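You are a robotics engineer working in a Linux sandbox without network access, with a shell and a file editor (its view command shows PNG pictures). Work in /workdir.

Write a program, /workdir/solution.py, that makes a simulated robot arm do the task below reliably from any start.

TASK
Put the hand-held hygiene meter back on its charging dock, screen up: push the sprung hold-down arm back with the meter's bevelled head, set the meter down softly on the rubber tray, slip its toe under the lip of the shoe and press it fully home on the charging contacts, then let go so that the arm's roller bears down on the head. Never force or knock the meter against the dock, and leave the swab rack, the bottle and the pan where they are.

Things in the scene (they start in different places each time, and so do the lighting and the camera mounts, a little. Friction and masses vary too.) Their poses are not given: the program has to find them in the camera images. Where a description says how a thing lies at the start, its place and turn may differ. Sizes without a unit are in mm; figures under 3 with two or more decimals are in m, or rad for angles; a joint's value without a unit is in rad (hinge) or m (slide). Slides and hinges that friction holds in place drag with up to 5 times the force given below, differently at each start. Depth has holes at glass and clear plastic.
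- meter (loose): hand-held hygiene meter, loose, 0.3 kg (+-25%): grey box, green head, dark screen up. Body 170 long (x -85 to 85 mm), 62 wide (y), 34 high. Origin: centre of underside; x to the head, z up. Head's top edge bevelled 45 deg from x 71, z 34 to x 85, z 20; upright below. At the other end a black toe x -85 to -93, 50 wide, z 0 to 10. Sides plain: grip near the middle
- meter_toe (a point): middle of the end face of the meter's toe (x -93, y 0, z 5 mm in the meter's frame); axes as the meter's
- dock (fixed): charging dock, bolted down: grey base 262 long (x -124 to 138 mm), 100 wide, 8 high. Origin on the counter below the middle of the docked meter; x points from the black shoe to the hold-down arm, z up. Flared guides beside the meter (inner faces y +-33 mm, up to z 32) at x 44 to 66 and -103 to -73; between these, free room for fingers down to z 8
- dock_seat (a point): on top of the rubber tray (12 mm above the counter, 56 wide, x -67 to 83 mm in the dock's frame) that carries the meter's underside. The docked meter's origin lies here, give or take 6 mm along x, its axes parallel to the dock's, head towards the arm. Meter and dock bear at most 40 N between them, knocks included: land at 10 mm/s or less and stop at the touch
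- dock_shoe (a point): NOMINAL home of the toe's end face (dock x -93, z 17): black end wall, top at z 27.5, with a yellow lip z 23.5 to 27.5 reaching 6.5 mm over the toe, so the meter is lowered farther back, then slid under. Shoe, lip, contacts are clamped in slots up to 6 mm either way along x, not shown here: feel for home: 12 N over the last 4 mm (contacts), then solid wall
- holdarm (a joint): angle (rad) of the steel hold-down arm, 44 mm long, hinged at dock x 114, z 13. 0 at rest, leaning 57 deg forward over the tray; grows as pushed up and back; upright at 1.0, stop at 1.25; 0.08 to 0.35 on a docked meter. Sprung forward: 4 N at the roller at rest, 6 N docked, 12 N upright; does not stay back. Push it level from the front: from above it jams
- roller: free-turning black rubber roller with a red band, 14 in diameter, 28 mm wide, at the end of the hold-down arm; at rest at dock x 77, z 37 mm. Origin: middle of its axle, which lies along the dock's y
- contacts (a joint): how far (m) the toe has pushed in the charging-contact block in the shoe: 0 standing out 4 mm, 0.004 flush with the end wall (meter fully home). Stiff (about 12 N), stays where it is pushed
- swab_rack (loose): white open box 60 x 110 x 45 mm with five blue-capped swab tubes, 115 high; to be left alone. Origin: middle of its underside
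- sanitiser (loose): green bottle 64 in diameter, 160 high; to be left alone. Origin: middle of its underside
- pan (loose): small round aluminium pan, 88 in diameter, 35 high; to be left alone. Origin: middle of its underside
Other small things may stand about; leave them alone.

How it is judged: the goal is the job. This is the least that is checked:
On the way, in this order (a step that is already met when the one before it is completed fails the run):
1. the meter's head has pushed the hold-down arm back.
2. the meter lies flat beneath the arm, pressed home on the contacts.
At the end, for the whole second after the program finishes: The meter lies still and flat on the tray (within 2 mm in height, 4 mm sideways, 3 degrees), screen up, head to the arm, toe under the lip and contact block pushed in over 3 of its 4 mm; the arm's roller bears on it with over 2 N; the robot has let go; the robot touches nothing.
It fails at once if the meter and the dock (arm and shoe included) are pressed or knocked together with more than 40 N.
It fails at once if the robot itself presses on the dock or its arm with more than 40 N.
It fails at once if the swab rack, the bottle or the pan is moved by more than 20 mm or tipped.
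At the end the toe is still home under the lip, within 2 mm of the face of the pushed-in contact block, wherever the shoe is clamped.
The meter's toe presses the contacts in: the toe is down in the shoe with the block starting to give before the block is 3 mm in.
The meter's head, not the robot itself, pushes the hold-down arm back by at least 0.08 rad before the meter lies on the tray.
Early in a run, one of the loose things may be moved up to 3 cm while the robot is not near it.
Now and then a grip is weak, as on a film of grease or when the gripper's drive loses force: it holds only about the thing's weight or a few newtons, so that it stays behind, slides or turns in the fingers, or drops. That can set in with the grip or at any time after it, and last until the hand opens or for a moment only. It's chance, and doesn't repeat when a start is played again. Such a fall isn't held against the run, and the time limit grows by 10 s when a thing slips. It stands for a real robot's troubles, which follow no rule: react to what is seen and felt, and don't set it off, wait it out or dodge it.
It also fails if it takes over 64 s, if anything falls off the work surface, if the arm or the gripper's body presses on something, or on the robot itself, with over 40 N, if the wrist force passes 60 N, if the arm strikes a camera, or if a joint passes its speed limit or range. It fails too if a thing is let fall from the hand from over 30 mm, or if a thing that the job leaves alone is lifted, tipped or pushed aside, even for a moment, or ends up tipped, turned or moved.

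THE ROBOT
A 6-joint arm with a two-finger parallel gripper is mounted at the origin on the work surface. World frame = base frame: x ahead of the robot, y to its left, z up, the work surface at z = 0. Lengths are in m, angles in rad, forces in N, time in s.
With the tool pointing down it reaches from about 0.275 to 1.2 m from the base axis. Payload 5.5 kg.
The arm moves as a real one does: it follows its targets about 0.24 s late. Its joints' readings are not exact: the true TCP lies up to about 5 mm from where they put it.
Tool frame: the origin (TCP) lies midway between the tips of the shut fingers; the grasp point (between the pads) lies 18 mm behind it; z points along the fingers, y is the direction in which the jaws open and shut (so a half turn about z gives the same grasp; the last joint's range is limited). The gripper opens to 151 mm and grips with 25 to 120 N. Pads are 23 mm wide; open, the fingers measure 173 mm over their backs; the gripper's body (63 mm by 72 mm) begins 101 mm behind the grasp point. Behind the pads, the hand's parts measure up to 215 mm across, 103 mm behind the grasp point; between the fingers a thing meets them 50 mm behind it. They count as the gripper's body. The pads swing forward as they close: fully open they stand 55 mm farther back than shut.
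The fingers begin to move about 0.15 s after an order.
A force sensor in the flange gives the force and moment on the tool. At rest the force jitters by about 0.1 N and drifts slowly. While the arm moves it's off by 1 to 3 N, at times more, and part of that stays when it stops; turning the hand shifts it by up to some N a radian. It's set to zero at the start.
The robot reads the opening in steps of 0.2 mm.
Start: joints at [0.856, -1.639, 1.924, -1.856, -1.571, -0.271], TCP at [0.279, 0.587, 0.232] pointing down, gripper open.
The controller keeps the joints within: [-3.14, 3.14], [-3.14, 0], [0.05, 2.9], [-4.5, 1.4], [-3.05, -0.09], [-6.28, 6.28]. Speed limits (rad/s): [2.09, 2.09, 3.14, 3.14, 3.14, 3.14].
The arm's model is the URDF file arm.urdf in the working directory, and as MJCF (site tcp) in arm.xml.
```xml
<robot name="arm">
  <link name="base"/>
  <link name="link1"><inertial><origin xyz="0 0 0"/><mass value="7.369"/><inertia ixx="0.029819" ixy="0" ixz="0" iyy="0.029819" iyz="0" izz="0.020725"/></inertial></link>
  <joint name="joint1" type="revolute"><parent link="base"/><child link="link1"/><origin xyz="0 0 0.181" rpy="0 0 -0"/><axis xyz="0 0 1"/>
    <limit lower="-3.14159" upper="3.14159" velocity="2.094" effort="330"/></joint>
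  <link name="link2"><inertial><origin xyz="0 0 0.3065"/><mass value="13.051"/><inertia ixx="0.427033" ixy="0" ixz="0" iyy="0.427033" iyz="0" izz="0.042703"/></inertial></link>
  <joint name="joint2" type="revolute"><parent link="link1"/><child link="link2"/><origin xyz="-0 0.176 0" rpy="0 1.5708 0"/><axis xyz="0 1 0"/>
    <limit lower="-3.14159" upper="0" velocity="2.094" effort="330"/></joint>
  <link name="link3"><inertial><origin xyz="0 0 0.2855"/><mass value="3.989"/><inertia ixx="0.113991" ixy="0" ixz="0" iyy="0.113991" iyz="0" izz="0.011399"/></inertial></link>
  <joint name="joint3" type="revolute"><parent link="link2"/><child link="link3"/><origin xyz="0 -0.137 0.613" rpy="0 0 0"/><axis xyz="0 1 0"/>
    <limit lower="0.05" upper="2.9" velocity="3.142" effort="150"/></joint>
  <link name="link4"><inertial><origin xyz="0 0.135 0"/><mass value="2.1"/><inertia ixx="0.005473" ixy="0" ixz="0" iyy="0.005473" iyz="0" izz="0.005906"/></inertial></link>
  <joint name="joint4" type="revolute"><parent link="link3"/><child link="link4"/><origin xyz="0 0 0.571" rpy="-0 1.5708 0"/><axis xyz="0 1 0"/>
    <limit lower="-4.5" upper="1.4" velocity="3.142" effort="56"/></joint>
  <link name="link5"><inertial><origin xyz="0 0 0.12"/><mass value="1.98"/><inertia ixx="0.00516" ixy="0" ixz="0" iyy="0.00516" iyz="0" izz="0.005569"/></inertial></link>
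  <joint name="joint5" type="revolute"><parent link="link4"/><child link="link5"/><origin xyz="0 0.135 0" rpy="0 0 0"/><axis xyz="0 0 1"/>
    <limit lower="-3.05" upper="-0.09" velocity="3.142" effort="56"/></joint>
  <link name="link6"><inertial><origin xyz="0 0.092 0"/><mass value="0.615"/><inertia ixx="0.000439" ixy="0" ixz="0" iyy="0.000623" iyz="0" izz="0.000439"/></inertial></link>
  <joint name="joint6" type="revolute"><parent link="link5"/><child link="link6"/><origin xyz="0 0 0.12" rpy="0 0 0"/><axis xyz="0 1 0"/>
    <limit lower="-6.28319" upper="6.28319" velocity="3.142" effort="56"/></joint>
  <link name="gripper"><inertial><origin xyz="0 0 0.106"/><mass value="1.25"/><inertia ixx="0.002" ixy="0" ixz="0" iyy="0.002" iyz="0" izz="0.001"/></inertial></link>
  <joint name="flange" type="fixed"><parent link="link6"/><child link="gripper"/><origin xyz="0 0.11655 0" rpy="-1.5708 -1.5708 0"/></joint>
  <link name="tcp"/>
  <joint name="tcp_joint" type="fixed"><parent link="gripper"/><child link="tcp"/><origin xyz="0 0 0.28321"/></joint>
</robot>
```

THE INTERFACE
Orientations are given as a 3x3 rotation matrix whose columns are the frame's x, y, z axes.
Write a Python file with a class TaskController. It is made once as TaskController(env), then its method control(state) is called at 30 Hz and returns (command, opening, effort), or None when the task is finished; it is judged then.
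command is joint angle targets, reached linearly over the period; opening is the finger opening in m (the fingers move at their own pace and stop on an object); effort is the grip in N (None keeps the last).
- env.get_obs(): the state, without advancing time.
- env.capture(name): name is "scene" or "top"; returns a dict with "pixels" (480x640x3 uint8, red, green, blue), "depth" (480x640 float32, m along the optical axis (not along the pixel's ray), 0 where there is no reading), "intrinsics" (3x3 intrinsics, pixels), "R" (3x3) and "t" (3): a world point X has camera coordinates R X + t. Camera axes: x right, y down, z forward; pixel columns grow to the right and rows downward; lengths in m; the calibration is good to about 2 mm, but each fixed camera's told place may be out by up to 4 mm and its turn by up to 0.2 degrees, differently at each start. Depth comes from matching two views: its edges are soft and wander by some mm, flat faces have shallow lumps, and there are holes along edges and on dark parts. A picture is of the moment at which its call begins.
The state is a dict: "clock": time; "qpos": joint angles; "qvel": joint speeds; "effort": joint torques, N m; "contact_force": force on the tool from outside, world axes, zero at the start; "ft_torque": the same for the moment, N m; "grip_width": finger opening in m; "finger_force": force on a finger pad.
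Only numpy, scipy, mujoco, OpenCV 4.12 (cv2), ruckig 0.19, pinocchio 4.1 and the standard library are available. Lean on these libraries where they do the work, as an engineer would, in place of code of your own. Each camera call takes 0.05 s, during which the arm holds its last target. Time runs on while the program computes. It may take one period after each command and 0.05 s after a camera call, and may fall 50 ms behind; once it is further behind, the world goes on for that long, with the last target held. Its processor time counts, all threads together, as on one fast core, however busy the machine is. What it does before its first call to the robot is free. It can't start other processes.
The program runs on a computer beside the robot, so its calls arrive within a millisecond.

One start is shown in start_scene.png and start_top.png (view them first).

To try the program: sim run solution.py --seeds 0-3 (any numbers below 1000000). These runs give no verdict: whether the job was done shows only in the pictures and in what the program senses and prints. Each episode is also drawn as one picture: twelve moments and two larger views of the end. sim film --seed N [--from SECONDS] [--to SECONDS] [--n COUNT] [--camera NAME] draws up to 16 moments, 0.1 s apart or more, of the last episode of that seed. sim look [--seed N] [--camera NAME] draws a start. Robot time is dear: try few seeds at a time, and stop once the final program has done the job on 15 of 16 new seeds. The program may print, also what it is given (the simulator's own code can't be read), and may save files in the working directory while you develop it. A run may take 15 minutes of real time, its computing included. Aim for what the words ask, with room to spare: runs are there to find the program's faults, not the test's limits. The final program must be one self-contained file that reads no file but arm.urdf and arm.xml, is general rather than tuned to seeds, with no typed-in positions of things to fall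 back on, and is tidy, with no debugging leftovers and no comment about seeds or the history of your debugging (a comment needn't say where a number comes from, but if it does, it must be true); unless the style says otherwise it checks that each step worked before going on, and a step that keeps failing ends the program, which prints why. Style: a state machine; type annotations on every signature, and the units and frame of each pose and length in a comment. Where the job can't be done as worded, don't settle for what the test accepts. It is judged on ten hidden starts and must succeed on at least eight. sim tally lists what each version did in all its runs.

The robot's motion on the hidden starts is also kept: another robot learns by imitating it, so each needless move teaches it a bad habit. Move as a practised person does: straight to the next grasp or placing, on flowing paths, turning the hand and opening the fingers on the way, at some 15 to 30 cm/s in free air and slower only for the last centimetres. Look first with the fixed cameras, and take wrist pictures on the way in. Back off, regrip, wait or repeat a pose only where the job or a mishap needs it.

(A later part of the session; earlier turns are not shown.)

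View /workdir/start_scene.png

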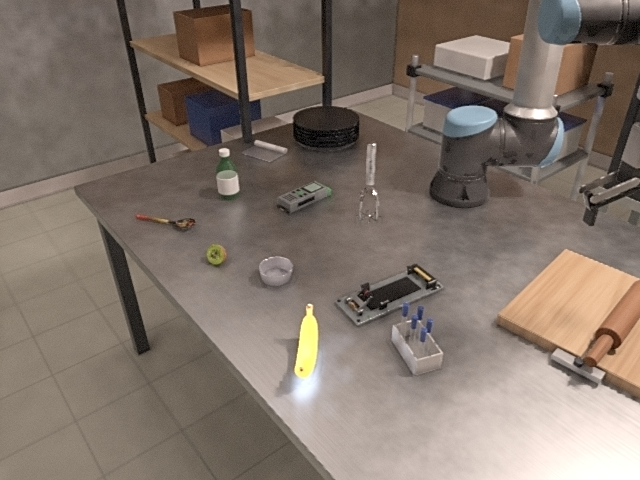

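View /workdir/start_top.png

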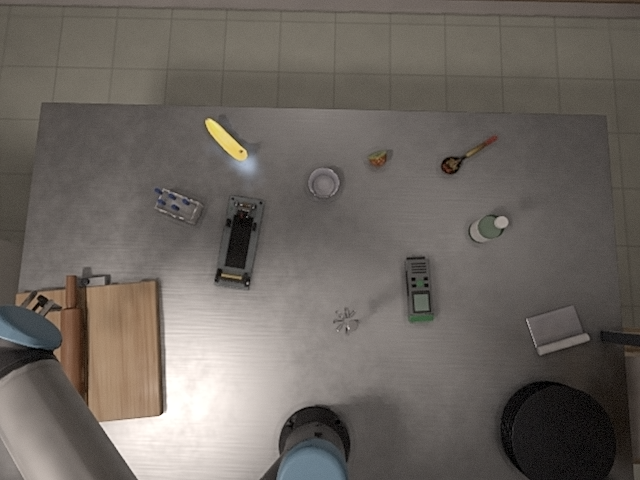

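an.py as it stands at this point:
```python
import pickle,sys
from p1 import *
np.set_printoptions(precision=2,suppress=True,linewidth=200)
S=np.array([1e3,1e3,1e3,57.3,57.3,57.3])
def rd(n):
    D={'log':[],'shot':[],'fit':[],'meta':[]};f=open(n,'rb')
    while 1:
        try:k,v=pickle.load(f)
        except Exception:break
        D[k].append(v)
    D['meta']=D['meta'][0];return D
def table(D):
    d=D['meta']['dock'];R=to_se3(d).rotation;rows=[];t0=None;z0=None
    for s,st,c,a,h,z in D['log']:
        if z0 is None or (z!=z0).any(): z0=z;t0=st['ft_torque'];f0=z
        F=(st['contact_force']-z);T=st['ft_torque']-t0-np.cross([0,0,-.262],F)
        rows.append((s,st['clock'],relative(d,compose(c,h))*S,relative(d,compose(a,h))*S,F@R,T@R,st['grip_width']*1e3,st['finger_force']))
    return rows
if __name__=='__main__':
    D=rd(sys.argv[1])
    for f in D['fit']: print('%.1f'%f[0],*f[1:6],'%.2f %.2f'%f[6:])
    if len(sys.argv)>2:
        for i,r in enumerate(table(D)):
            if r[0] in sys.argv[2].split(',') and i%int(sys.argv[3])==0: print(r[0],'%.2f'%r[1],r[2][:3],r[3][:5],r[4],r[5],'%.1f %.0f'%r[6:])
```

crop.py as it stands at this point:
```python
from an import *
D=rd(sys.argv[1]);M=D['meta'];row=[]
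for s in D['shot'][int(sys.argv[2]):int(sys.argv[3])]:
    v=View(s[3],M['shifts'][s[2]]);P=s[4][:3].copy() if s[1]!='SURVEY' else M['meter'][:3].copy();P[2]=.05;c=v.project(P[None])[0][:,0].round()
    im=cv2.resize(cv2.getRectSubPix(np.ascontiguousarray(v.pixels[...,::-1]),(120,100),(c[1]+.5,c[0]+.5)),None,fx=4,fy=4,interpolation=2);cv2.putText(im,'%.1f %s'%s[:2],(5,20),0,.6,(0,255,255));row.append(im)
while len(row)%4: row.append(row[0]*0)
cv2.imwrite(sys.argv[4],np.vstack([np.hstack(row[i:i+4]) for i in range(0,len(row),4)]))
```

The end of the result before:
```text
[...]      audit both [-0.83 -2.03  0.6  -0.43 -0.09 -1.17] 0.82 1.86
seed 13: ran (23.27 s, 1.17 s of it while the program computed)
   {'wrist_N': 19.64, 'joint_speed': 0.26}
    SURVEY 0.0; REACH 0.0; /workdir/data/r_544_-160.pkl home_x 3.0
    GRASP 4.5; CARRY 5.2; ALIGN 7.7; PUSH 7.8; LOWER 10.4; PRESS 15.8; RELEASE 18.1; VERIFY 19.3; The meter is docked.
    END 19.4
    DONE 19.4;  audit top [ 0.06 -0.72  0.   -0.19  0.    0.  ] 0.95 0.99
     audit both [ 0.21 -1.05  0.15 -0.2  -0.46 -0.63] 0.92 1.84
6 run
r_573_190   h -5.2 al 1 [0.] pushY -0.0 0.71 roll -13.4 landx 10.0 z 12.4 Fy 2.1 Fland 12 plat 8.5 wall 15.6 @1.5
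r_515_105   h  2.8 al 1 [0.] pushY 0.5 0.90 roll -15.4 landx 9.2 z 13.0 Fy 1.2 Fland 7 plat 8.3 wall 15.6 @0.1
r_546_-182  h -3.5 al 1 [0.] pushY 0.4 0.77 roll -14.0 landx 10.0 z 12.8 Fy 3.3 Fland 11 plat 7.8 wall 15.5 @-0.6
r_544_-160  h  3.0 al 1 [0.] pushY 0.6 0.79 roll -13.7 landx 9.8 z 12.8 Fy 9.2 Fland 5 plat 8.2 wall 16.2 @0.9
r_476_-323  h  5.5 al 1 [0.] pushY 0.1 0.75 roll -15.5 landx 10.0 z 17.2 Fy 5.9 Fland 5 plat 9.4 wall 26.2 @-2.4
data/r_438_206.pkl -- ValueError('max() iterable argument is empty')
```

```bash
cd /workdir; for f in data/r_*; do cp $f old/c_$(basename $f); done; python3 an.py data/r_438_206.pkl PUSH,SET_DOWN 3 2>&1| awk '($1+0>0 && $1<30) || ($1+0==0 && $2<14)'; python3 crop.py data/r_438_206.pkl 2 14 pics/a.png
```

View /workdir/pics/a.png

```bash
cd /workdir; python3 an.py data/r_476_-323.pkl LOWER,PRESS 4 | tail -102;  python3 an.py data/r_544_-160.pkl LOWER 3 | tail -64
```

```text
4.2 REACH 1 (0, 1, 3) [ 133.51 -279.64    0.    142.68   -0.      0.  ] [ 134.33 -279.24    0.    142.18   -0.      0.  ] 0.79 0.97
6.6 CARRY 1 (0, 1) [ 128.94 -274.19   47.43  141.32   -0.09    0.  ] [ 130.01 -274.67   47.43  141.32   -0.09    0.  ] 0.82 0.40
6.6 CARRY 1 (0, 1) [ 130.01 -274.67   47.43  141.32   -0.09    0.  ] [ 130.01 -274.63   47.43  141.32   -0.09    0.  ] 0.81 0.40
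6.6 CARRY 1 (0, 1, 4) [ 130.01 -274.63   47.43  141.32   -0.09    0.  ] [ 129.96 -274.53   47.43  141.32   -0.18    0.  ] 0.82 0.40
8.7 ALIGN 1 (0, 1) [-29.88 -19.66  59.76   0.54   0.03  -0.01] [-30.38 -20.34  59.76   0.54   0.03  -0.01] 0.25 0.33
8.7 ALIGN 1 (0, 1) [-30.05  -1.66  59.76   0.54   0.03  -0.01] [-30.94  -2.52  59.76   0.54   0.03  -0.01] 0.88 0.37
8.7 ALIGN 1 (0, 1) [-30.94  -2.52  59.76   0.54   0.03  -0.01] [-31.    -2.5   59.76   0.54   0.03  -0.01] 0.88 0.36
8.7 ALIGN 1 (0, 1, 4) [-31.    -2.5   59.76   0.54   0.03  -0.01] [-30.92  -2.52  59.76   0.54  -0.04  -0.01] 0.88 0.36
11.1 PUSH 1 (0, 1) [  7.32 -18.31  32.02   0.01  -0.02  -0.03] [  2.96 -17.5   32.02   0.01  -0.02  -0.03] 0.22 0.40
14.2 RELOCATE 1 (0, 1) [-3.04  9.   12.    0.   -0.    0.  ] [-2.96 10.81 12.    0.   -0.    0.  ] 0.07 0.64
14.2 RELOCATE 1 (0, 1, 4) [-2.96 10.81 12.    0.   -0.    0.  ] [-3.07 10.87 12.    0.    0.1  -0.  ] 0.10 0.64
16.7 RELOCATE 1 (0, 1, 3) [-21.31   2.58   0.    -2.58   0.     0.  ] [-23.42   4.02   0.    -1.19   0.     0.  ] 0.90 1.00
16.7 RELOCATE 1 (0, 1, 3) [-24.86   1.68   0.     5.42  -0.     0.  ] [-23.41   4.     0.    -1.17   0.     0.  ] 0.90 1.00
16.7 RELOCATE 1 (0, 1, 3) [-20.56   9.57   0.   -10.58   0.     0.  ] [-23.42   4.02   0.    -1.19   0.     0.  ] 0.90 1.00
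16.7 RELOCATE 1 (0, 1, 3) [  45.32    5.61    0.   -178.6     0.      0.  ] [ 43.92   3.14   0.   179.82  -0.     0.  ] 0.33 0.95
16.7 RELOCATE 2 (0, 1, 2, 3, 4, 5) [-26.21  -0.44  21.55  -1.19   5.55  -0.75] [-26.33   0.64  20.35  -0.15   6.27   0.8 ] 0.82 1.96
23.2 ALIGN 1 (0, 1) [-31.02 -18.05  57.81  -0.     0.03  -0.  ] [-30.93 -18.56  57.81  -0.     0.03  -0.  ] 0.30 0.32
23.2 ALIGN 1 (0, 1) [-28.02  -0.05  57.81  -0.     0.03  -0.  ] [-27.5    0.21  57.81  -0.     0.03  -0.  ] 0.87 0.41
23.2 ALIGN 1 (0, 1) [-27.5    0.21  57.81  -0.     0.03  -0.  ] [-27.55   0.22  57.81  -0.     0.03  -0.  ] 0.87 0.42
23.2 ALIGN 1 (0, 1, 4) [-27.55   0.22  57.81  -0.     0.03  -0.  ] [-27.8    0.27  57.81  -0.     0.57  -0.  ] 0.87 0.42
25.6 PUSH 1 (0, 1) [  1.34 -18.31  32.02   0.01  -0.02  -0.03] [  4.57 -20.54  32.02   0.01  -0.02  -0.03] 0.26 0.41
28.5 RELOCATE 1 (0, 1) [-3.04  9.   12.    0.   -0.    0.  ] [-1.32 12.39 12.    0.   -0.    0.  ] 0.06 0.65
28.5 RELOCATE 1 (0, 1, 4) [-1.32 12.39 12.    0.   -0.    0.  ] [-1.19 12.39 12.    0.   -0.13 -0.  ] 0.06 0.66
PUSH 8.72 [-31.94   0.    59.95] [-31.01  -1.67  59.76   0.54   0.03] [-4.33  0.62 -3.52] [-0.15 -1.14  0.03] 58.9 107
PUSH 8.92 [-31.04   0.09  57.22] [-31.95  -0.46  59.74   0.12   0.03] [-3.53 -0.25 -3.06] [ 0.05 -0.94  0.04] 58.9 107
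PUSH 9.02 [-28.67   0.31  50.08] [-31.85  -0.23  59.23   0.06   0.02] [-3.91 -0.45 -2.9 ] [ 0.1  -1.01  0.03] 58.9 107
PUSH 9.12 [-26.15   0.54  42.49] [-30.97  -0.05  56.67   0.03   0.02] [-4.17 -0.71 -2.37] [ 0.17 -1.09  0.03] 58.9 107
PUSH 9.22 [-23.82   0.76  35.46] [-29.4    0.17  51.92   0.01   0.01] [-3.46  0.05 -2.23] [-0.04 -0.91  0.04] 58.9 107
PUSH 9.32 [-23.01   0.83  33.03] [-27.43   0.36  45.84   0.01   0.02] [-4.19  0.85 -2.83] [-0.25 -1.14  0.04] 58.9 107
PUSH 9.42 [-23.     0.83  33.  ] [-25.69   0.48  40.17   0.     0.03] [-3.84  0.58 -2.96] [-0.17 -1.06  0.04] 58.9 107
PUSH 9.52 [-23.     0.83  33.  ] [-24.57   0.55  36.51  -0.     0.04] [-3.76  0.73 -3.46] [-0.22 -1.03  0.05] 58.9 107
PUSH 9.62 [-22.62   0.83  33.  ] [-23.92   0.62  34.6   -0.     0.04] [-0.04 -0.31  0.45] [0.08 0.   0.  ] 58.9 107
PUSH 9.72 [-20.25   0.83  33.  ] [-23.52   0.65  33.63  -0.     0.03] [-0.31  0.47  0.92] [-0.13 -0.04  0.  ] 58.9 107
PUSH 9.82 [-17.75   0.83  33.  ] [-22.69   0.67  33.16   0.     0.03] [-0.36  0.21  1.  ] [-0.05 -0.04  0.01] 58.9 107
PUSH 9.92 [-15.25   0.83  33.  ] [-21.14   0.68  32.95   0.     0.01] [-1.34 -0.52  1.05] [ 0.14 -0.32 -0.  ] 58.9 107
PUSH 10.02 [-12.75   0.83  33.  ] [-19.14   0.7   32.86   0.     0.  ] [-0.86 -0.25  0.68] [ 0.05 -0.19 -0.  ] 58.9 107
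PUSH 10.12 [-10.25   0.83  33.  ] [-16.87   0.71  32.82   0.    -0.01] [-0.12  0.32  0.84] [-0.07  0.   -0.  ] 58.9 107
PUSH 10.22 [-7.75  0.83 33.  ] [-15.06   0.66  32.53   0.     0.03] [-9.18  0.49  1.51] [0.11 1.5  0.06] 58.9 107
PUSH 10.32 [-5.24  0.83 33.  ] [-13.43   0.57  32.07   0.02   0.1 ] [-9.77  1.35  1.4 ] [0.12 1.48 0.12] 58.9 107
PUSH 10.42 [-2.74  0.83 33.  ] [-10.95   0.57  32.06   0.02   0.08] [-10.57   1.55   0.8 ] [-0.    1.12  0.1 ] 58.9 107
PUSH 10.52 [-0.24  0.83 33.  ] [-8.44  0.57 32.07  0.02  0.06] [-9.63  1.68  0.62] [-0.07  1.28  0.09] 58.9 107
PUSH 10.62 [ 2.26  0.83 33.  ] [-5.93  0.56 32.07  0.02  0.04] [-9.8   0.25  0.77] [0.26 1.21 0.07] 58.9 107
PUSH 10.72 [ 4.76  0.83 33.  ] [-3.43  0.56 32.07  0.02  0.03] [-9.48  0.58  0.75] [0.14 1.26 0.06] 58.9 107
PUSH 10.82 [ 7.11  0.83 33.  ] [-0.94  0.55 32.06  0.02  0.01] [-9.83  0.36  0.67] [0.17 1.18 0.06] 58.9 107
PUSH 10.92 [ 7.46  0.83 33.  ] [ 1.52  0.54 32.05  0.02 -0.  ] [-9.86  0.17  0.23] [0.2  1.16 0.06] 58.9 107
PUSH 11.02 [ 7.46  0.83 33.  ] [ 3.49  0.53 32.04  0.02 -0.02] [-9.52 -0.1   0.04] [0.29 1.2  0.06] 58.9 107
PUSH 11.17 [ 7.08  0.83 33.  ] [ 4.96  0.51 31.98  0.01 -0.02] [-9.47  0.48 -0.72] [0.19 1.21 0.07] 58.9 107
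PUSH 11.27 [ 3.67  0.83 33.  ] [ 5.29  0.51 31.97  0.02 -0.02] [-9.08  0.74 -0.89] [0.14 1.26 0.08] 58.9 107
PUSH 11.37 [-0.33  0.83 33.  ] [ 4.6   0.53 31.96  0.02 -0.02] [-8.25  1.13 -2.01] [0.18 1.32 0.1 ] 58.9 108
PUSH 11.47 [-4.33  0.83 33.  ] [ 2.56  0.55 31.97  0.02 -0.  ] [-8.01  1.38 -1.81] [0.22 1.36 0.12] 58.9 107
PUSH 11.57 [-8.34  0.83 33.  ] [-0.39  0.57 32.02  0.02  0.01] [-8.27  1.45 -0.79] [0.18 1.23 0.13] 58.9 107
PUSH 11.67 [-12.34   0.83  33.  ] [-3.82  0.58 32.07  0.02  0.03] [-7.47  1.4  -1.24] [0.18 1.31 0.12] 58.9 107
PUSH 11.77 [-16.34   0.83  33.  ] [-7.54  0.59 32.1   0.02  0.04] [-6.94  1.54 -0.24] [0.15 1.31 0.12] 58.9 107
PUSH 11.87 [-20.34   0.83  33.  ] [-11.37   0.61  32.14   0.02   0.06] [-7.24  1.17 -0.28] [0.27 1.09 0.13] 58.9 107
PUSH 11.97 [-22.93   0.83  33.  ] [-15.25   0.62  32.18   0.02   0.08] [-6.52  1.42  0.08] [0.21 1.1  0.13] 58.9 107
SET_DOWN 12.07 [-23.     0.83  33.  ] [-17.96   0.71  32.71   0.    -0.  ] [0.15 0.41 0.34] [-0.11  0.09  0.  ] 58.9 107
SET_DOWN 12.17 [-23.     0.83  33.  ] [-20.46   0.73  32.78   0.     0.01] [0.43 0.05 0.58] [-0.01  0.19 -0.  ] 58.9 107
SET_DOWN 12.27 [-23.     0.83  33.  ] [-21.89   0.71  32.77   0.     0.02] [ 0.44 -0.07  0.4 ] [ 0.01  0.18 -0.01] 58.9 107
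SET_DOWN 12.37 [-23.     0.83  32.1 ] [-22.6    0.71  32.77   0.     0.02] [ 0.88 -0.55  0.55] [ 0.14  0.29 -0.01] 60.0 66
SET_DOWN 12.47 [-23.     0.83  31.2 ] [-22.94   0.71  32.57   0.     0.02] [ 1.26 -0.32  0.26] [ 0.08  0.37 -0.  ] 60.0 66
SET_DOWN 12.57 [-23.     0.83  30.3 ] [-23.1    0.71  32.06   0.     0.02] [ 0.66 -0.2   0.04] [ 0.05  0.2  -0.  ] 60.0 66
SET_DOWN 12.67 [-23.     0.83  29.4 ] [-23.19   0.71  31.36   0.     0.03] [ 0.45 -0.47 -0.73] [0.12 0.15 0.01] 60.0 66
SET_DOWN 12.77 [-23.     0.83  28.5 ] [-23.23   0.71  30.55   0.     0.03] [ 0.94 -0.19 -0.11] [ 0.05  0.28 -0.  ] 60.0 66
SET_DOWN 12.87 [-23.     0.83  27.6 ] [-23.24   0.7   29.7    0.     0.03] [ 0.67 -0.14  0.27] [ 0.04  0.21 -0.  ] 60.0 66
SET_DOWN 12.97 [-23.     0.83  26.7 ] [-23.25   0.7   28.82   0.     0.03] [0.47 0.27 0.12] [-0.09  0.14  0.01] 60.0 66
SET_DOWN 13.07 [-23.     0.83  26.17] [-23.21   0.72  27.97  -0.     0.02] [0.07 0.37 0.86] [-0.12  0.01  0.01] 60.0 64
SET_DOWN 13.17 [-23.     0.83  25.82] [-23.21   0.72  27.15   0.     0.02] [0.41 0.27 1.14] [-0.09  0.1   0.01] 60.0 62
SET_DOWN 13.27 [-23.     0.83  25.47] [-23.21   0.72  26.5   -0.     0.02] [0.15 0.01 0.95] [-0.02  0.03  0.  ] 60.0 60
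SET_DOWN 13.37 [-23.     0.83  25.12] [-23.21   0.72  26.    -0.     0.02] [-0.08  0.27  0.59] [-0.08 -0.04  0.01] 60.0 59
SET_DOWN 13.47 [-23.     0.83  24.77] [-23.2    0.72  25.58  -0.     0.02] [-0.13  0.46  0.85] [-0.14 -0.06  0.01] 60.0 58
SET_DOWN 13.57 [-23.     0.83  24.42] [-23.15   0.74  25.24  -0.     0.02] [-1.45 -0.66  5.44] [-0.22  0.17 -0.02] 60.0 58
```

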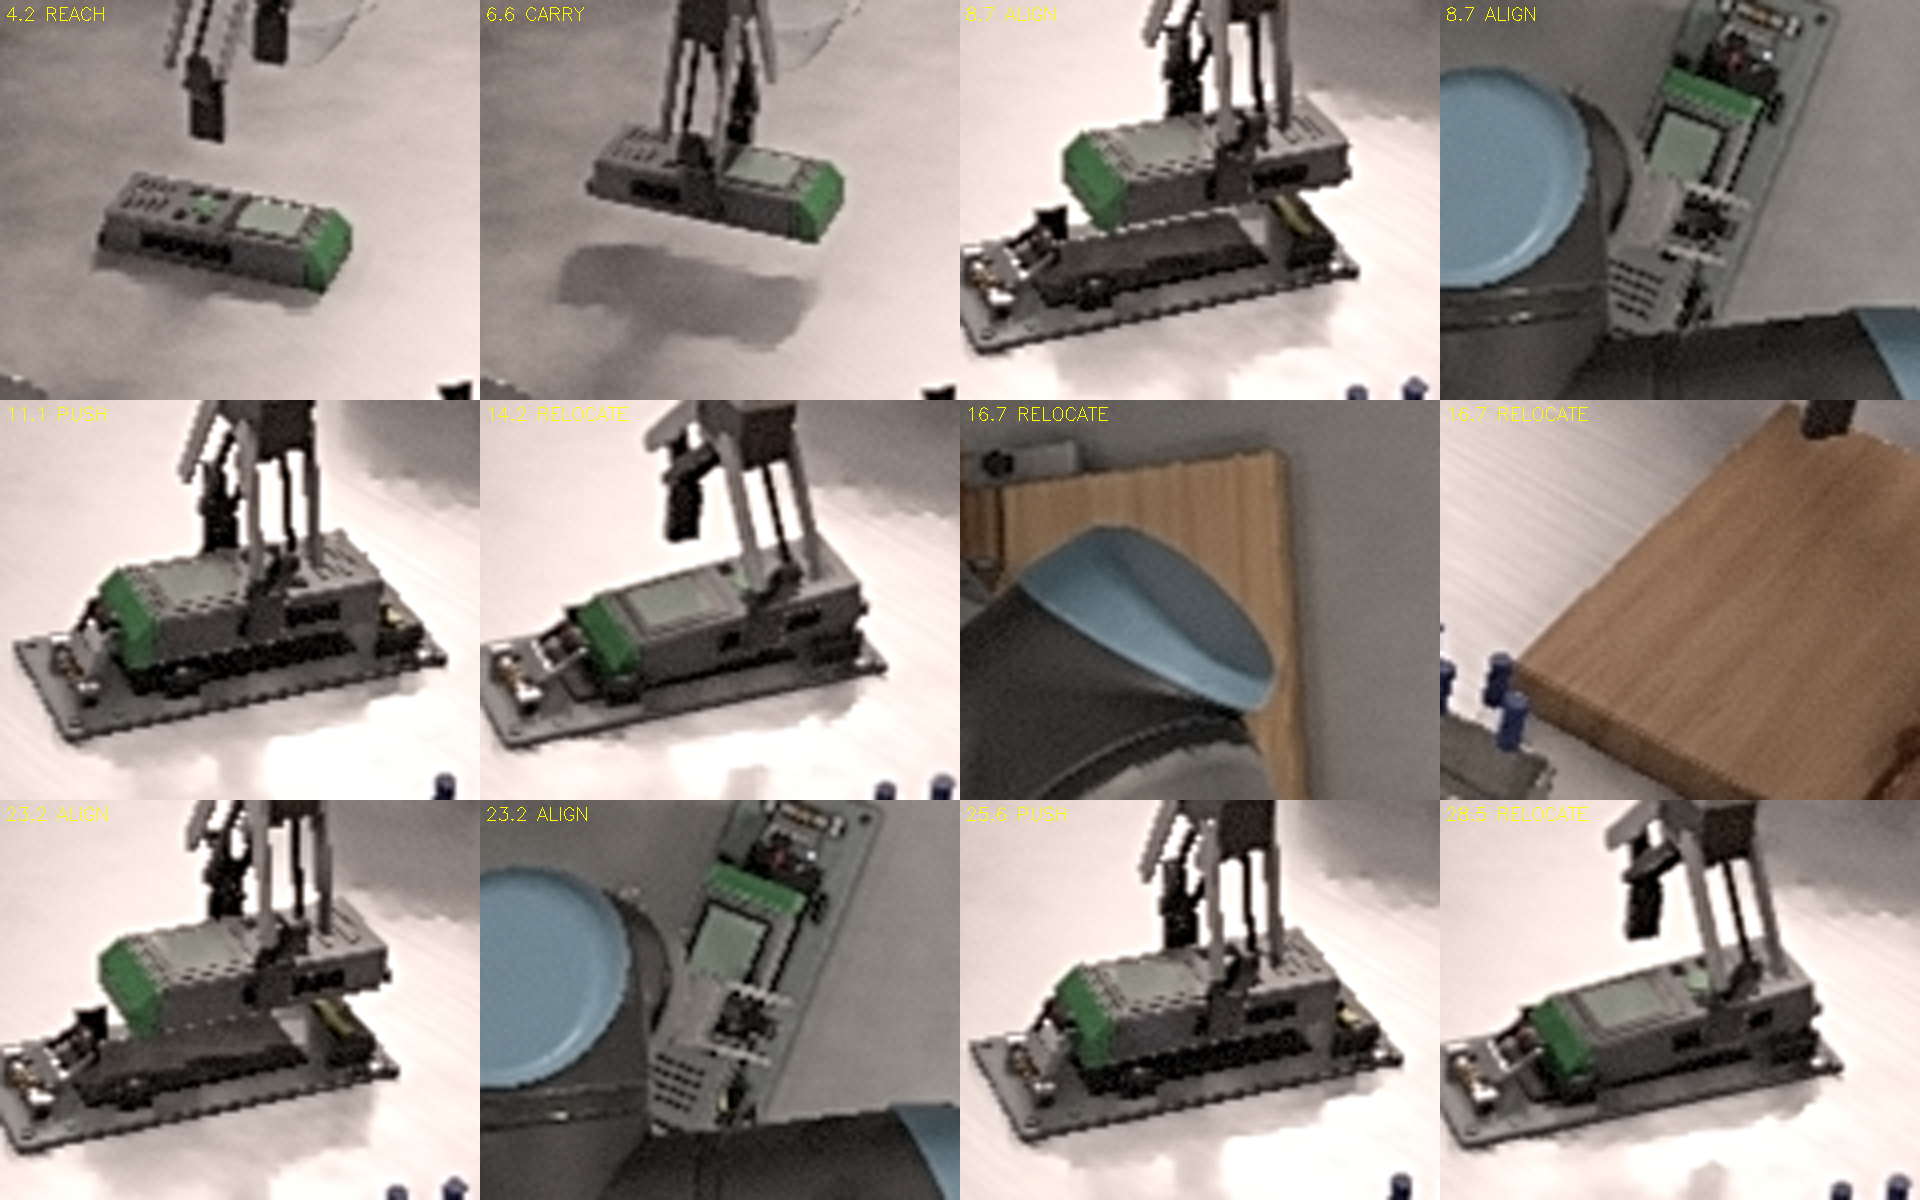

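```text
2.9 REACH 1 (0, 1, 3) [-31.76 634.99   0.    97.59  -0.     0.  ] [-32.3  636.79   0.    97.8   -0.     0.  ] 0.89 0.91
5.9 RELOCATE 1 (0, 1, 3) [-31.76 634.99   0.    97.59  -0.     0.  ] [-31.74 636.96   0.    97.19  -0.     0.  ] 0.89 0.94
8.7 CARRY 1 (0, 1) [-32.07 637.69  46.82  97.59   0.05   0.06] [-32.1  637.08  46.82  97.59   0.05   0.06] 0.85 0.50
8.7 CARRY 1 (0, 1) [-32.1  637.08  46.82  97.59   0.05   0.06] [-32.09 637.06  46.82  97.59   0.05   0.06] 0.85 0.50
8.7 CARRY 1 (0, 1, 4) [-32.09 637.06  46.82  97.59   0.05   0.06] [-32.13 636.92  46.82  97.59   0.18   0.06] 0.85 0.50
12.1 ALIGN 1 (0, 1) [-31.12   6.44  61.77   0.03   0.04   0.03] [-32.64   6.23  61.77   0.03   0.04   0.03] 0.75 0.32
12.1 ALIGN 1 (0, 1) [-32.64   6.23  61.77   0.03   0.04   0.03] [-32.71   6.25  61.77   0.03   0.04   0.03] 0.75 0.31
12.1 ALIGN 1 (0, 1, 4) [-32.71   6.25  61.77   0.03   0.04   0.03] [-32.03   6.73  61.77   0.03  -0.65   0.03] 0.76 0.31
14.9 PUSH 1 (0, 1) [13.78  0.5  31.66 -0.02  0.02  0.06] [13.84  0.14 31.66 -0.02  0.02  0.06] 0.75 0.54
14.9 PUSH 1 (0, 1) [13.84  0.14 31.66 -0.02  0.02  0.06] [13.81  0.13 31.66 -0.02  0.02  0.06] 0.73 0.53
14.9 PUSH 1 (0, 1, 4) [13.81  0.13 31.66 -0.02  0.02  0.06] [13.53 -0.12 31.66 -0.02  0.35  0.06] 0.75 0.53
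26.1 RELOCATE 1 (0, 1) [ 6.51  0.   12.    0.   -0.    0.  ] [ 6.29 -0.81 12.    0.   -0.    0.  ] 0.84 0.56
26.1 RELOCATE 1 (0, 1, 4) [ 6.29 -0.81 12.    0.   -0.    0.  ] [ 6.5  -0.59 12.    0.   -0.3  -0.  ] 0.84 0.55
30.6 VERIFY 1 (0, 1) [ 3.51 -0.   12.    0.   -0.    0.  ] [ 4.03 -1.88 12.    0.   -0.    0.  ] 0.75 0.88
30.6 VERIFY 1 (0, 1, 4) [ 4.03 -1.88 12.    0.   -0.    0.  ] [ 3.95 -1.89 12.    0.    0.11 -0.  ] 0.75 0.86
LOWER 15.01 [17.01 -5.87 31.8 ] [14.6  -5.31 31.57 -0.02  0.02] [-8.71 -4.43 -7.  ] [-0.3   1.67 -0.28] 58.7 109
LOWER 15.14 [17.01 -5.94 30.6 ] [14.88 -5.32 31.08 -0.02  0.02] [-8.61 -4.33 -7.23] [-0.32  1.67 -0.27] 58.7 109
LOWER 15.28 [17.01 -6.   29.4 ] [14.99 -5.35 30.19 -0.02  0.02] [-8.79 -4.2  -7.05] [-0.24  1.54 -0.24] 58.7 109
LOWER 15.41 [17.01 -6.04 28.2 ] [15.04 -5.4  29.11 -0.02  0.01] [-8.44 -3.5  -7.28] [-0.36  1.55 -0.22] 58.7 109
LOWER 15.54 [17.01 -6.04 27.  ] [15.08 -5.45 27.98 -0.02  0.01] [-8.36 -3.06 -5.85] [-0.37  1.61 -0.18] 58.7 109
LOWER 15.68 [17.01 -6.04 25.8 ] [15.1  -5.51 26.87 -0.02  0.01] [-10.88  -2.39  -2.64] [-0.37  1.47 -0.08] 58.7 109
LOWER 15.81 [17.01 -6.04 24.6 ] [15.05 -5.45 25.7  -0.01  0.01] [-12.96  -1.13  -0.9 ] [-0.06  1.6   0.02] 58.7 109
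LOWER 15.94 [17.01 -6.04 23.4 ] [14.95 -5.3  24.44 -0.01  0.02] [-13.25  -0.66  -0.87] [0.18 1.67 0.09] 58.7 109
LOWER 16.07 [17.01 -6.04 22.2 ] [14.88 -5.24 23.18 -0.01  0.03] [-14.01   0.11  -0.88] [0.05 1.62 0.1 ] 58.7 109
LOWER 16.21 [17.01 -6.04 21.  ] [14.81 -5.2  21.93 -0.01  0.04] [-13.43  -0.13  -0.26] [0.14 1.93 0.1 ] 58.7 109
LOWER 16.34 [17.01 -6.04 19.8 ] [14.74 -5.16 20.69 -0.01  0.05] [-13.6    0.19  -0.58] [0.05 2.05 0.08] 58.7 109
LOWER 16.48 [17.01 -6.04 18.6 ] [14.66 -5.14 19.44 -0.01  0.05] [-14.16  -0.08  -1.75] [0.1  2.03 0.09] 58.7 109
LOWER 16.61 [17.01 -6.04 17.4 ] [14.59 -5.1  18.19 -0.01  0.06] [-14.61  -0.14  -1.71] [0.09 2.05 0.09] 58.7 109
LOWER 16.74 [17.01 -6.04 16.38] [14.52 -5.07 16.94 -0.01  0.07] [-14.47  -0.16  -2.23] [0.1  2.23 0.09] 58.7 109
LOWER 16.88 [17.01 -6.04 18.08] [14.42 -5.03 15.84 -0.01  0.08] [-15.09  -0.28  -2.02] [0.08 2.21 0.08] 58.7 109
LOWER 17.01 [17.01 -6.04 18.08] [14.37 -5.   15.7  -0.01  0.08] [-13.65  -0.71  -4.32] [0.07 2.34 0.05] 58.7 109
LOWER 17.14 [17.01 -6.04 18.08] [14.38 -4.98 15.98 -0.01  0.08] [-12.81  -1.31  -6.28] [0.12 2.23 0.03] 58.7 109
LOWER 17.27 [17.01 -6.04 18.08] [14.38 -4.97 16.13 -0.01  0.08] [-12.09  -1.33  -7.13] [0.06 2.27 0.  ] 58.7 109
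LOWER 17.41 [17.01 -6.04 18.08] [14.38 -4.96 16.19 -0.01  3.04] [-12.19  -1.12  -7.66] [-0.04  2.18  0.  ] 58.7 109
LOWER 17.54 [17.   -6.04 18.08] [14.39 -4.96 16.22 -0.    3.01] [-11.36  -1.24  -7.85] [0.01 2.33 0.  ] 58.7 109
LOWER 17.68 [17.   -6.04 18.08] [14.45 -4.93 16.18 -0.    2.61] [-10.19  -1.33  -9.35] [0.1  2.36 0.01] 58.7 109
LOWER 17.81 [17.01 -6.04 18.08] [14.45 -4.86 16.1  -0.01  1.65] [-10.61  -0.92  -9.04] [0.09 2.27 0.04] 58.7 109
LOWER 17.94 [17.01 -6.04 18.08] [14.43 -4.84 16.1  -0.01  0.79] [-10.64  -0.23  -8.27] [-0.03  2.22  0.05] 58.7 109
LOWER 18.07 [17.01 -6.04 18.08] [14.48 -4.85 16.16 -0.01  0.36] [-10.22  -0.4   -8.21] [0.04 2.31 0.05] 58.7 109
LOWER 18.21 [17.01 -6.04 17.78] [14.52 -4.87 16.19 -0.01  0.18] [-10.37  -0.35  -8.22] [0.04 2.26 0.06] 58.7 109
LOWER 18.34 [17.01 -6.04 16.58] [14.56 -4.89 16.12 -0.01  0.1 ] [-11.58   0.67  -5.46] [0.04 2.4  0.09] 58.7 109
LOWER 18.48 [17.01 -6.04 16.87] [14.65 -4.96 15.77 -0.01  0.07] [-15.61   3.38   4.66] [ 0.4   2.85 -0.  ] 58.7 110
LOWER 18.61 [17.01 -6.04 17.87] [14.73 -4.99 15.52 -0.01  0.05] [-15.04   2.54   4.55] [ 0.67  2.94 -0.07] 58.7 111
LOWER 18.74 [17.01 -6.04 17.87] [14.69 -4.95 15.7  -0.01  0.05] [-9.81  0.18 -5.91] [ 0.12  2.65 -0.06] 58.7 109
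LOWER 18.88 [17.01 -6.04 17.87] [14.63 -4.93 15.88 -0.01  0.06] [-10.09  -0.23  -6.59] [ 0.11  2.49 -0.03] 58.7 109
LOWER 19.01 [17.01 -6.04 17.87] [14.61 -4.93 15.98 -0.01  0.06] [-9.58 -0.11 -6.97] [ 0.01  2.58 -0.03] 58.7 109
LOWER 19.14 [17.   -6.04 17.87] [14.6  -4.92 16.02 -0.01  2.49] [-10.19  -0.46  -7.06] [ 0.09  2.43 -0.01] 58.7 109
LOWER 19.27 [17.   -6.04 17.87] [14.64 -4.93 16.05 -0.01  2.35] [-10.03   0.06  -6.12] [ 0.14  2.6  -0.02] 58.7 109
LOWER 19.41 [17.01 -6.04 17.87] [14.79 -4.95 16.16 -0.01  1.68] [-10.12   2.36  -1.18] [ 0.09  3.06 -0.03] 58.7 110
LOWER 19.54 [17.01 -6.04 17.87] [14.98 -5.02 16.39 -0.01  0.83] [-11.31   3.96   4.32] [ 0.32  3.23 -0.07] 58.7 110
LOWER 19.68 [17.01 -6.04 17.87] [15.12 -5.03 16.56 -0.02  0.34] [-10.94   5.08   5.57] [ 0.51  3.23 -0.32] 58.7 111
LOWER 19.81 [17.01 -6.04 17.87] [15.18 -5.03 16.62 -0.02  0.13] [-9.88  5.08  6.06] [ 0.67  3.61 -0.31] 58.7 111
LOWER 19.94 [17.01 -5.93 18.22] [15.21 -5.03 16.63 -0.01  0.05] [-10.78   5.57   7.29] [ 0.66  3.58 -0.3 ] 58.7 111
LOWER 20.07 [17.01 -5.93 19.22] [15.26 -5.04 16.68 -0.01  0.01] [-10.17   4.23   4.95] [ 0.46  3.25 -0.  ] 58.7 111
LOWER 20.21 [17.01 -5.93 19.22] [15.15 -5.03 17.1  -0.01  0.01] [-9.59  2.75  1.45] [ 0.21  3.26 -0.11] 58.7 110
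LOWER 20.34 [17.01 -5.93 19.22] [15.05 -5.   17.45 -0.01  0.02] [-9.43  2.1  -0.45] [ 0.07  3.15 -0.12] 58.7 110
LOWER 20.48 [17.01 -5.93 19.22] [15.   -4.99 17.61 -0.01  0.02] [-9.64  2.14 -1.23] [-0.04  3.03 -0.1 ] 58.7 110
LOWER 20.61 [17.01 -5.93 19.22] [14.98 -4.98 17.67 -0.02 -2.54] [-9.66  1.89 -1.64] [-0.03  3.02 -0.1 ] 58.7 110
LOWER 20.74 [17.   -5.93 19.22] [14.92 -4.91 17.66 -0.02 -2.46] [-10.32   1.89  -1.15] [ 0.04  3.   -0.1 ] 58.7 110
LOWER 20.88 [17.01 -5.93 19.22] [14.78 -4.92 17.64 -0.02 -1.92] [-14.15   2.47   1.92] [ 0.15  2.76 -0.07] 58.7 110
LOWER 21.01 [17.01 -5.93 19.22] [14.88 -5.03 17.7  -0.02 -1.04] [-12.51   0.8   -1.62] [0.01 2.16 0.14] 58.7 110
LOWER 21.14 [17.01 -5.93 19.22] [14.92 -5.07 17.72 -0.01 -0.42] [-13.35  -0.35  -2.12] [0.2  2.06 0.09] 58.7 110
LOWER 21.27 [17.01 -5.93 19.22] [14.87 -5.06 17.71 -0.01 -0.14] [-12.63  -0.05  -2.38] [0.08 2.28 0.09] 58.7 110
LOWER 21.41 [17.01 -5.93 18.32] [14.86 -5.08 17.7  -0.01 -0.03] [-13.32  -0.1   -1.92] [0.03 2.11 0.08] 58.7 110
LOWER 21.54 [17.01 -5.93 17.12] [14.82 -5.06 17.35 -0.01  0.01] [-13.24  -0.29  -1.87] [0.14 2.2  0.08] 58.7 110
LOWER 21.68 [17.01 -5.93 16.1 ] [14.77 -5.03 16.5  -0.01  0.03] [-13.55  -0.48  -1.58] [0.23 2.18 0.09] 58.7 110
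LOWER 21.81 [17.01 -5.93 15.63] [14.78 -5.02 15.53 -0.01  0.04] [-13.28   0.53  -0.26] [0.15 2.22 0.15] 58.7 110
LOWER 21.94 [17.01 -5.93 16.22] [14.95 -5.06 14.95 -0.01  0.02] [-12.73   1.48   3.2 ] [0.28 2.59 0.09] 58.7 110
LOWER 22.07 [17.01 -5.93 17.22] [14.97 -5.05 14.93 -0.01  0.02] [-10.86   0.4   -2.06] [0.11 2.35 0.08] 58.7 110
LOWER 22.21 [17.01 -5.93 17.22] [14.64 -4.94 15.02 -0.01  0.06] [-10.3   -1.58  -8.48] [-0.15  2.41 -0.07] 58.7 109
LOWER 22.34 [17.01 -5.93 17.22] [14.56 -4.88 15.19 -0.01  0.07] [-10.17  -1.2   -8.56] [-0.16  2.37 -0.04] 58.7 109
LOWER 22.48 [17.01 -5.93 17.22] [14.55 -4.86 15.29 -0.01  2.  ] [-10.11  -0.8   -9.17] [-0.2   2.4  -0.02] 58.7 109
LOWER 22.61 [17.   -5.93 17.22] [14.54 -4.89 15.34 -0.01  2.  ] [-10.01  -1.29  -8.66] [-0.07  2.41 -0.02] 58.7 109
LOWER 22.74 [17.01 -5.93 17.22] [14.61 -4.89 15.37 -0.01  1.75] [-9.71 -1.   -8.71] [-0.03  2.48  0.01] 58.7 109
LOWER 22.88 [17.01 -5.93 17.22] [14.75 -4.9  15.48 -0.01  1.08] [-10.26   0.63  -3.49] [0.01 2.73 0.07] 58.7 110
LOWER 23.01 [17.01 -5.93 17.22] [14.88 -4.96 15.68 -0.01  0.49] [-10.93   1.67   0.97] [0.25 3.03 0.03] 58.7 110
LOWER 23.14 [17.01 -5.93 17.22] [14.94 -4.98 15.79 -0.01  0.21] [-11.33   1.86   2.46] [ 0.45  3.18 -0.01] 58.7 110
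LOWER 23.27 [17.01 -5.93 16.98] [14.97 -4.99 15.83 -0.01  0.09] [-11.7    1.91   3.03] [ 0.54  3.27 -0.03] 58.7 110
LOWER 23.41 [17.01 -5.93 16.52] [15.   -5.01 15.79 -0.01  0.05] [-12.73   3.08   5.89] [ 0.58  3.49 -0.02] 58.7 111
LOWER 23.54 [17.01 -5.93 18.22] [15.03 -5.02 15.73 -0.01  0.03] [-14.67   4.38   9.28] [ 0.61  3.55 -0.01] 58.7 111
LOWER 23.68 [17.01 -5.93 18.22] [14.97 -5.   15.95 -0.01  0.03] [-11.5    1.66   2.35] [ 0.46  3.44 -0.08] 58.7 110
LOWER 23.81 [17.01 -5.93 18.22] [14.87 -4.99 16.32 -0.01  0.04] [-11.5    1.61  -0.3 ] [ 0.12  3.29 -0.1 ] 58.7 110
LOWER 23.94 [17.01 -5.93 18.22] [14.81 -4.98 16.51 -0.01  0.04] [-11.29   1.51  -1.6 ] [-0.02  3.24 -0.11] 58.7 110
LOWER 24.07 [17.01 -5.93 18.22] [14.79 -4.97 16.58 -0.01  2.39] [-10.9    0.91  -1.92] [ 0.09  3.3  -0.1 ] 58.7 110
LOWER 24.21 [17.   -5.93 18.22] [14.79 -4.97 16.61 -0.01  2.36] [-11.27   1.27  -2.01] [ 0.05  3.27 -0.09] 58.7 110
LOWER 24.34 [17.01 -5.93 18.22] [14.89 -4.98 16.68 -0.01  1.97] [-11.17   2.55   1.5 ] [ 0.16  3.64 -0.08] 58.7 110
LOWER 24.48 [17.01 -5.93 18.22] [15.13 -4.99 16.86 -0.02  1.14] [-10.91   3.65   6.2 ] [ 0.68  3.51 -0.28] 58.7 111
LOWER 24.61 [17.01 -5.93 18.22] [15.38 -5.01 17.04 -0.01  0.47] [-8.57  4.64  6.35] [ 0.61  3.32 -0.19] 58.7 111
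LOWER 24.74 [17.01 -5.93 18.22] [15.45 -5.02 17.14 -0.01  0.16] [-9.39  5.87  8.81] [ 0.62  3.42 -0.16] 58.7 111
PRESS 28.12 [ 5.43 -6.3  11.9 ] [ 6.28 -5.7  12.    0.04  0.  ] [ 1.08 11.48 11.04] [ 2.21 -0.32  0.3 ] 58.9 104
PRESS 28.26 [ 4.76 -5.72 12.01] [ 6.19 -5.7  12.04  0.03 -0.  ] [3.24 8.61 6.37] [ 1.66 -0.54  0.19] 58.9 105
PRESS 28.39 [ 4.1  -5.48 12.04] [ 5.96 -5.67 12.12  0.02 -0.02] [ 9.46  3.58 -4.21] [ 0.81 -1.32  0.19] 58.7 107
PRESS 28.52 [ 3.43 -5.47 11.95] [ 5.45 -5.6  12.16  0.02 -0.02] [ 9.94  1.13 -6.75] [ 0.29 -1.36  0.27] 58.7 108
PRESS 28.66 [ 2.76 -5.47 11.85] [ 4.82 -5.55 12.17  0.02 -0.02] [10.36 -0.55 -6.64] [ 0.2  -1.2   0.28] 58.7 108
PRESS 28.79 [ 2.1  -5.47 11.75] [ 4.24 -5.54 12.17  0.02 -0.03] [10.76 -0.77 -6.31] [ 0.21 -1.22  0.27] 58.7 108
PRESS 28.93 [ 1.43 -5.47 11.66] [ 3.68 -5.54 12.16  0.02 -0.04] [11.  -0.4 -5.6] [ 0.23 -1.35  0.26] 58.7 108
PRESS 29.06 [ 0.76 -5.47 11.55] [ 3.44 -5.54 12.24  0.02 -0.09] [16.56  0.72 -6.92] [ 0.23 -2.01  0.34] 58.7 108
PRESS 29.19 [ 0.1  -5.47 11.44] [ 3.3  -5.57 12.39  0.03 -0.14] [20.61  1.62 -7.19] [ 0.49 -2.66  0.32] 58.7 108
3.2 REACH 1 (0, 1, 3) [-107.05  388.99    0.     59.9    -0.      0.  ] [-99.62 385.18   0.    71.88  -0.     0.  ] 0.92 0.86
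5.8 CARRY 1 (0, 1) [-96.35 381.45  45.24  71.39   0.06   0.01] [-96.41 382.19  45.24  71.39   0.06   0.01] 0.91 0.60
5.8 CARRY 1 (0, 1) [-96.41 382.19  45.24  71.39   0.06   0.01] [-96.45 382.16  45.24  71.39   0.06   0.01] 0.91 0.60
5.8 CARRY 1 (0, 1, 4) [-96.45 382.16  45.24  71.39   0.06   0.01] [-96.56 381.98  45.24  71.39   0.28   0.01] 0.91 0.60
7.8 ALIGN 1 (0, 1) [-28.63  14.04  59.88   0.4    0.04   0.02] [-27.78  12.99  59.88   0.4    0.04   0.02] 0.80 0.52
7.8 ALIGN 1 (0, 1) [-27.78  12.99  59.88   0.4    0.04   0.02] [-27.75  12.89  59.88   0.4    0.04   0.02] 0.79 0.51
7.8 ALIGN 1 (0, 1, 4) [-27.75  12.89  59.88   0.4    0.04   0.02] [-25.8   14.1   59.88   0.4   -1.9    0.02] 0.84 0.51
10.4 PUSH 1 (0, 1) [11.35  0.28 31.8  -0.01  0.01  0.03] [11.18  0.56 31.8  -0.01  0.01  0.03] 0.83 0.54
10.4 PUSH 1 (0, 1) [11.18  0.56 31.8  -0.01  0.01  0.03] [11.23  0.6  31.8  -0.01  0.01  0.03] 0.81 0.55
10.4 PUSH 1 (0, 1, 4) [11.23  0.6  31.8  -0.01  0.01  0.03] [12.31  1.31 31.8  -0.01 -1.26  0.03] 0.84 0.55
19.4 VERIFY 1 (0, 1) [ 4.  0. 12.  0. -0.  0.] [ 2.88 -0.49 12.    0.   -0.    0.  ] 0.87 0.93
19.4 VERIFY 1 (0, 1, 4) [ 2.88 -0.49 12.    0.   -0.    0.  ] [ 3.16 -0.35 12.    0.   -0.4  -0.  ] 0.87 0.92
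LOWER 10.55 [ 14.5  -10.84  32.1 ] [ 11.9  -10.5   31.58  -0.02   0.03] [-8.99 -2.95 -5.21] [-0.33  1.31 -0.38] 58.2 114
LOWER 10.65 [ 14.5  -10.84  31.2 ] [ 12.19 -10.5   31.37  -0.02   0.02] [-8.54 -2.72 -4.92] [-0.27  1.46 -0.39] 58.2 114
LOWER 10.75 [ 14.5  -10.84  30.3 ] [ 12.42 -10.45  30.92  -0.02   0.01] [-8.47 -1.16 -2.48] [-0.1   1.6  -0.48] 58.2 114
LOWER 10.85 [ 14.5  -10.84  29.4 ] [ 12.64 -10.34  30.36  -0.02  -0.  ] [-8.34  2.71  0.06] [ 0.07  1.63 -0.43] 58.2 114
LOWER 10.95 [ 14.5  -10.83  29.05] [ 12.82 -10.15  29.69  -0.01  -0.02] [-8.91  5.42  4.64] [ 0.39  1.75 -0.55] 58.2 115
LOWER 11.05 [ 14.5  -10.74  29.52] [12.98 -9.97 29.09 -0.   -0.04] [-9.75  7.73  7.01] [ 0.76  1.59 -0.55] 58.2 115
LOWER 11.15 [ 14.5  -10.74  30.52] [13.08 -9.82 28.7  -0.   -0.05] [-9.35  9.17  8.09] [ 0.81  1.68 -0.52] 58.2 115
LOWER 11.25 [ 14.5  -10.74  30.52] [13.08 -9.76 28.69  0.   -0.05] [-7.51  7.55  3.4 ] [ 0.85  1.32 -0.52] 58.2 115
LOWER 11.35 [ 14.5  -10.74  30.52] [13.01 -9.73 28.85  0.   -0.04] [-4.18  6.21 -3.21] [ 0.74  0.99 -0.49] 58.2 114
LOWER 11.45 [ 14.5  -10.74  30.52] [12.91 -9.74 28.98 -0.   -0.03] [-4.5   5.2  -4.46] [ 0.71  0.98 -0.49] 58.2 114
LOWER 11.55 [ 14.5  -10.74  30.52] [12.84 -9.75 29.07 -0.   -0.02] [-5.16  4.67 -4.63] [ 0.72  0.89 -0.47] 58.2 114
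LOWER 11.65 [14.5  -9.22 30.22] [12.81 -9.76 29.12 -0.   -0.02] [-5.1   4.44 -4.92] [ 0.7   0.95 -0.46] 58.2 114
LOWER 11.75 [14.5  -9.18 29.32] [12.8  -9.67 29.12 -0.01 -0.02] [-5.19  2.31 -4.96] [ 0.39  1.07 -0.5 ] 58.2 114
LOWER 11.85 [14.5  -9.18 28.42] [12.85 -9.51 28.97 -0.01 -0.02] [-8.07 -0.62 -0.23] [-0.07  1.36 -0.59] 58.2 114
LOWER 11.95 [14.5  -9.18 27.52] [12.87 -9.21 28.47 -0.01 -0.02] [-7.11 -0.5  -1.01] [-0.03  1.5  -0.54] 58.2 114
LOWER 12.05 [14.5  -9.18 26.8 ] [12.92 -8.94 27.78 -0.01 -0.03] [-8.18  0.7   2.92] [ 0.23  1.64 -0.47] 58.2 115
LOWER 12.15 [14.5  -9.18 27.27] [13.1  -8.78 27.2  -0.01 -0.05] [-10.52   3.67   8.68] [ 0.36  1.78 -0.33] 58.2 115
LOWER 12.25 [14.5  -9.18 28.27] [13.24 -8.65 26.8   0.   -0.06] [-10.23   5.59  11.53] [ 0.39  2.09 -0.26] 58.2 115
LOWER 12.35 [14.5  -9.18 28.27] [13.02 -8.4  26.43 -0.01 -0.04] [-4.76  4.1  -5.88] [ 0.51  0.71 -0.74] 58.2 114
LOWER 12.45 [14.5  -9.18 28.27] [12.8  -8.28 26.43 -0.01 -0.02] [-5.25  3.62 -6.79] [ 0.54  0.58 -0.74] 58.2 114
LOWER 12.55 [14.5  -9.18 28.27] [12.7  -8.28 26.57 -0.01 -0.01] [-4.83  2.88 -7.64] [ 0.54  0.75 -0.74] 58.2 114
LOWER 12.65 [14.5  -9.18 28.27] [12.63 -8.28 26.65 -0.02 -0.  ] [-4.44  2.65 -7.72] [ 0.52  0.93 -0.75] 58.2 113
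LOWER 12.75 [14.5  -7.68 27.97] [12.6  -8.29 26.7  -0.02  0.  ] [-5.13  2.79 -8.65] [ 0.44  0.78 -0.75] 58.2 113
LOWER 12.85 [14.5  -7.68 27.07] [12.59 -8.2  26.7  -0.02  0.  ] [-5.4   0.39 -7.68] [ 0.23  0.95 -0.76] 58.2 114
LOWER 12.95 [14.5  -7.68 26.17] [12.64 -8.02 26.54 -0.02  0.  ] [-7.2  -2.25 -4.48] [-0.21  1.17 -0.68] 58.2 114
LOWER 13.05 [14.5  -7.68 25.27] [12.68 -7.81 26.05 -0.02 -0.  ] [-7.53 -3.34 -3.48] [-0.31  1.24 -0.47] 58.2 114
LOWER 13.15 [14.5  -7.68 24.37] [12.81 -7.67 25.46 -0.02 -0.02] [-9.9  -2.14  1.97] [-0.3   1.3  -0.33] 58.2 114
LOWER 13.25 [14.5  -7.68 24.95] [13.06 -7.64 24.98 -0.01 -0.04] [-14.11  -0.31  11.38] [-0.18  1.43 -0.4 ] 58.2 115
LOWER 13.35 [14.5  -7.68 25.95] [13.3  -7.53 24.67 -0.01 -0.07] [-6.21  1.95 -0.32] [ 0.37  1.23 -0.04] 58.2 114
LOWER 13.45 [14.5  -7.68 25.95] [12.85 -7.11 24.14 -0.   -0.02] [-5.39 -0.38 -5.23] [ 0.3   0.99 -0.12] 58.2 114
LOWER 13.55 [14.5  -7.68 25.95] [12.73 -7.1  24.25 -0.   -0.01] [-5.09 -0.85 -6.48] [ 0.26  1.08 -0.14] 58.2 114
LOWER 13.65 [14.5  -7.68 25.95] [12.66 -7.09 24.37 -0.01 -0.  ] [-4.72 -0.64 -7.06] [ 0.11  1.18 -0.15] 58.2 113
LOWER 13.75 [14.5  -7.68 25.95] [12.61 -7.09 24.43 -0.01  0.  ] [-5.05 -0.96 -7.29] [ 0.15  1.16 -0.17] 58.2 113
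LOWER 13.85 [14.5  -6.18 25.35] [12.58 -7.08 24.46 -0.01  0.01] [-4.78 -0.62 -7.5 ] [ 0.04  1.22 -0.16] 58.2 113
LOWER 13.95 [14.5  -6.18 24.45] [12.6  -6.93 24.42 -0.01  0.01] [-6.65 -4.28 -6.99] [-0.27  1.11 -0.34] 58.2 114
LOWER 14.05 [14.5  -6.24 23.55] [12.67 -6.67 24.14 -0.02 -0.  ] [-6.87 -5.27 -5.04] [-0.55  1.21 -0.38] 58.2 114
LOWER 14.15 [14.5  -6.36 22.65] [12.72 -6.45 23.56 -0.02 -0.01] [-6.91 -5.13 -5.59] [-0.56  1.25 -0.37] 58.2 114
LOWER 14.25 [14.5  -6.47 21.75] [12.7  -6.34 22.79 -0.02 -0.  ] [-6.98 -4.96 -5.17] [-0.45  1.36 -0.33] 58.2 114
LOWER 14.35 [14.5  -6.55 20.85] [12.65 -6.26 21.91 -0.02  0.  ] [-7.76 -4.16 -4.98] [-0.42  1.31 -0.28] 58.2 114
LOWER 14.45 [14.5  -6.58 19.95] [12.59 -6.26 21.01 -0.02  0.01] [-7.7  -3.22 -4.81] [-0.44  1.47 -0.25] 58.2 114
LOWER 14.55 [14.5  -6.58 19.05] [12.54 -6.25 20.09 -0.02  0.01] [-7.7  -2.68 -5.33] [-0.44  1.55 -0.22] 58.2 114
LOWER 14.65 [14.5  -6.58 18.15] [12.51 -6.25 19.17 -0.02  0.02] [-7.81 -2.59 -5.18] [-0.38  1.56 -0.2 ] 58.2 114
LOWER 14.75 [14.5  -6.58 17.25] [12.5  -6.24 18.27 -0.01  0.02] [-8.27 -3.23 -4.97] [-0.21  1.42 -0.18] 58.2 114
LOWER 14.85 [14.5  -6.58 16.35] [12.54 -6.25 17.4  -0.01  0.01] [-7.8  -2.93 -3.03] [-0.15  1.43 -0.19] 58.2 114
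LOWER 14.95 [14.5  -6.58 16.93] [12.75 -6.28 16.69 -0.01 -0.01] [-8.66 -1.61  1.86] [ 0.01  1.8  -0.23] 58.2 114
LOWER 15.05 [14.5  -6.58 17.93] [12.88 -6.29 16.28 -0.01 -0.02] [-8.85 -1.39  4.26] [ 0.21  2.12 -0.25] 58.2 115
LOWER 15.15 [14.5  -6.58 17.93] [12.88 -6.28 16.32 -0.01 -0.02] [-8.08 -1.62  0.86] [ 0.07  1.88 -0.25] 58.2 115
LOWER 15.25 [14.5  -6.58 17.93] [12.82 -6.28 16.5  -0.01 -0.02] [-7.66 -1.27 -0.7 ] [-0.18  1.75 -0.25] 58.2 114
LOWER 15.35 [14.5  -6.58 17.93] [12.79 -6.27 16.63 -0.01 -0.01] [-7.33 -2.01 -1.85] [-0.09  1.65 -0.24] 58.2 114
LOWER 15.45 [14.5  -6.58 17.93] [12.76 -6.27 16.7  -0.01 -0.01] [-7.4  -2.33 -2.38] [-0.06  1.54 -0.24] 58.2 114
LOWER 15.55 [14.52 -6.58 13.78] [12.76 -6.26 12.81 -0.01 -0.01] [-7.39 -2.08 -2.39] [-0.15  1.5  -0.25] 58.2 114
LOWER 15.65 [14.52 -6.58 13.43] [12.76 -6.27 12.8  -0.01 -0.01] [-8.1  -2.12 -1.71] [-0.06  1.53 -0.24] 58.2 114
```

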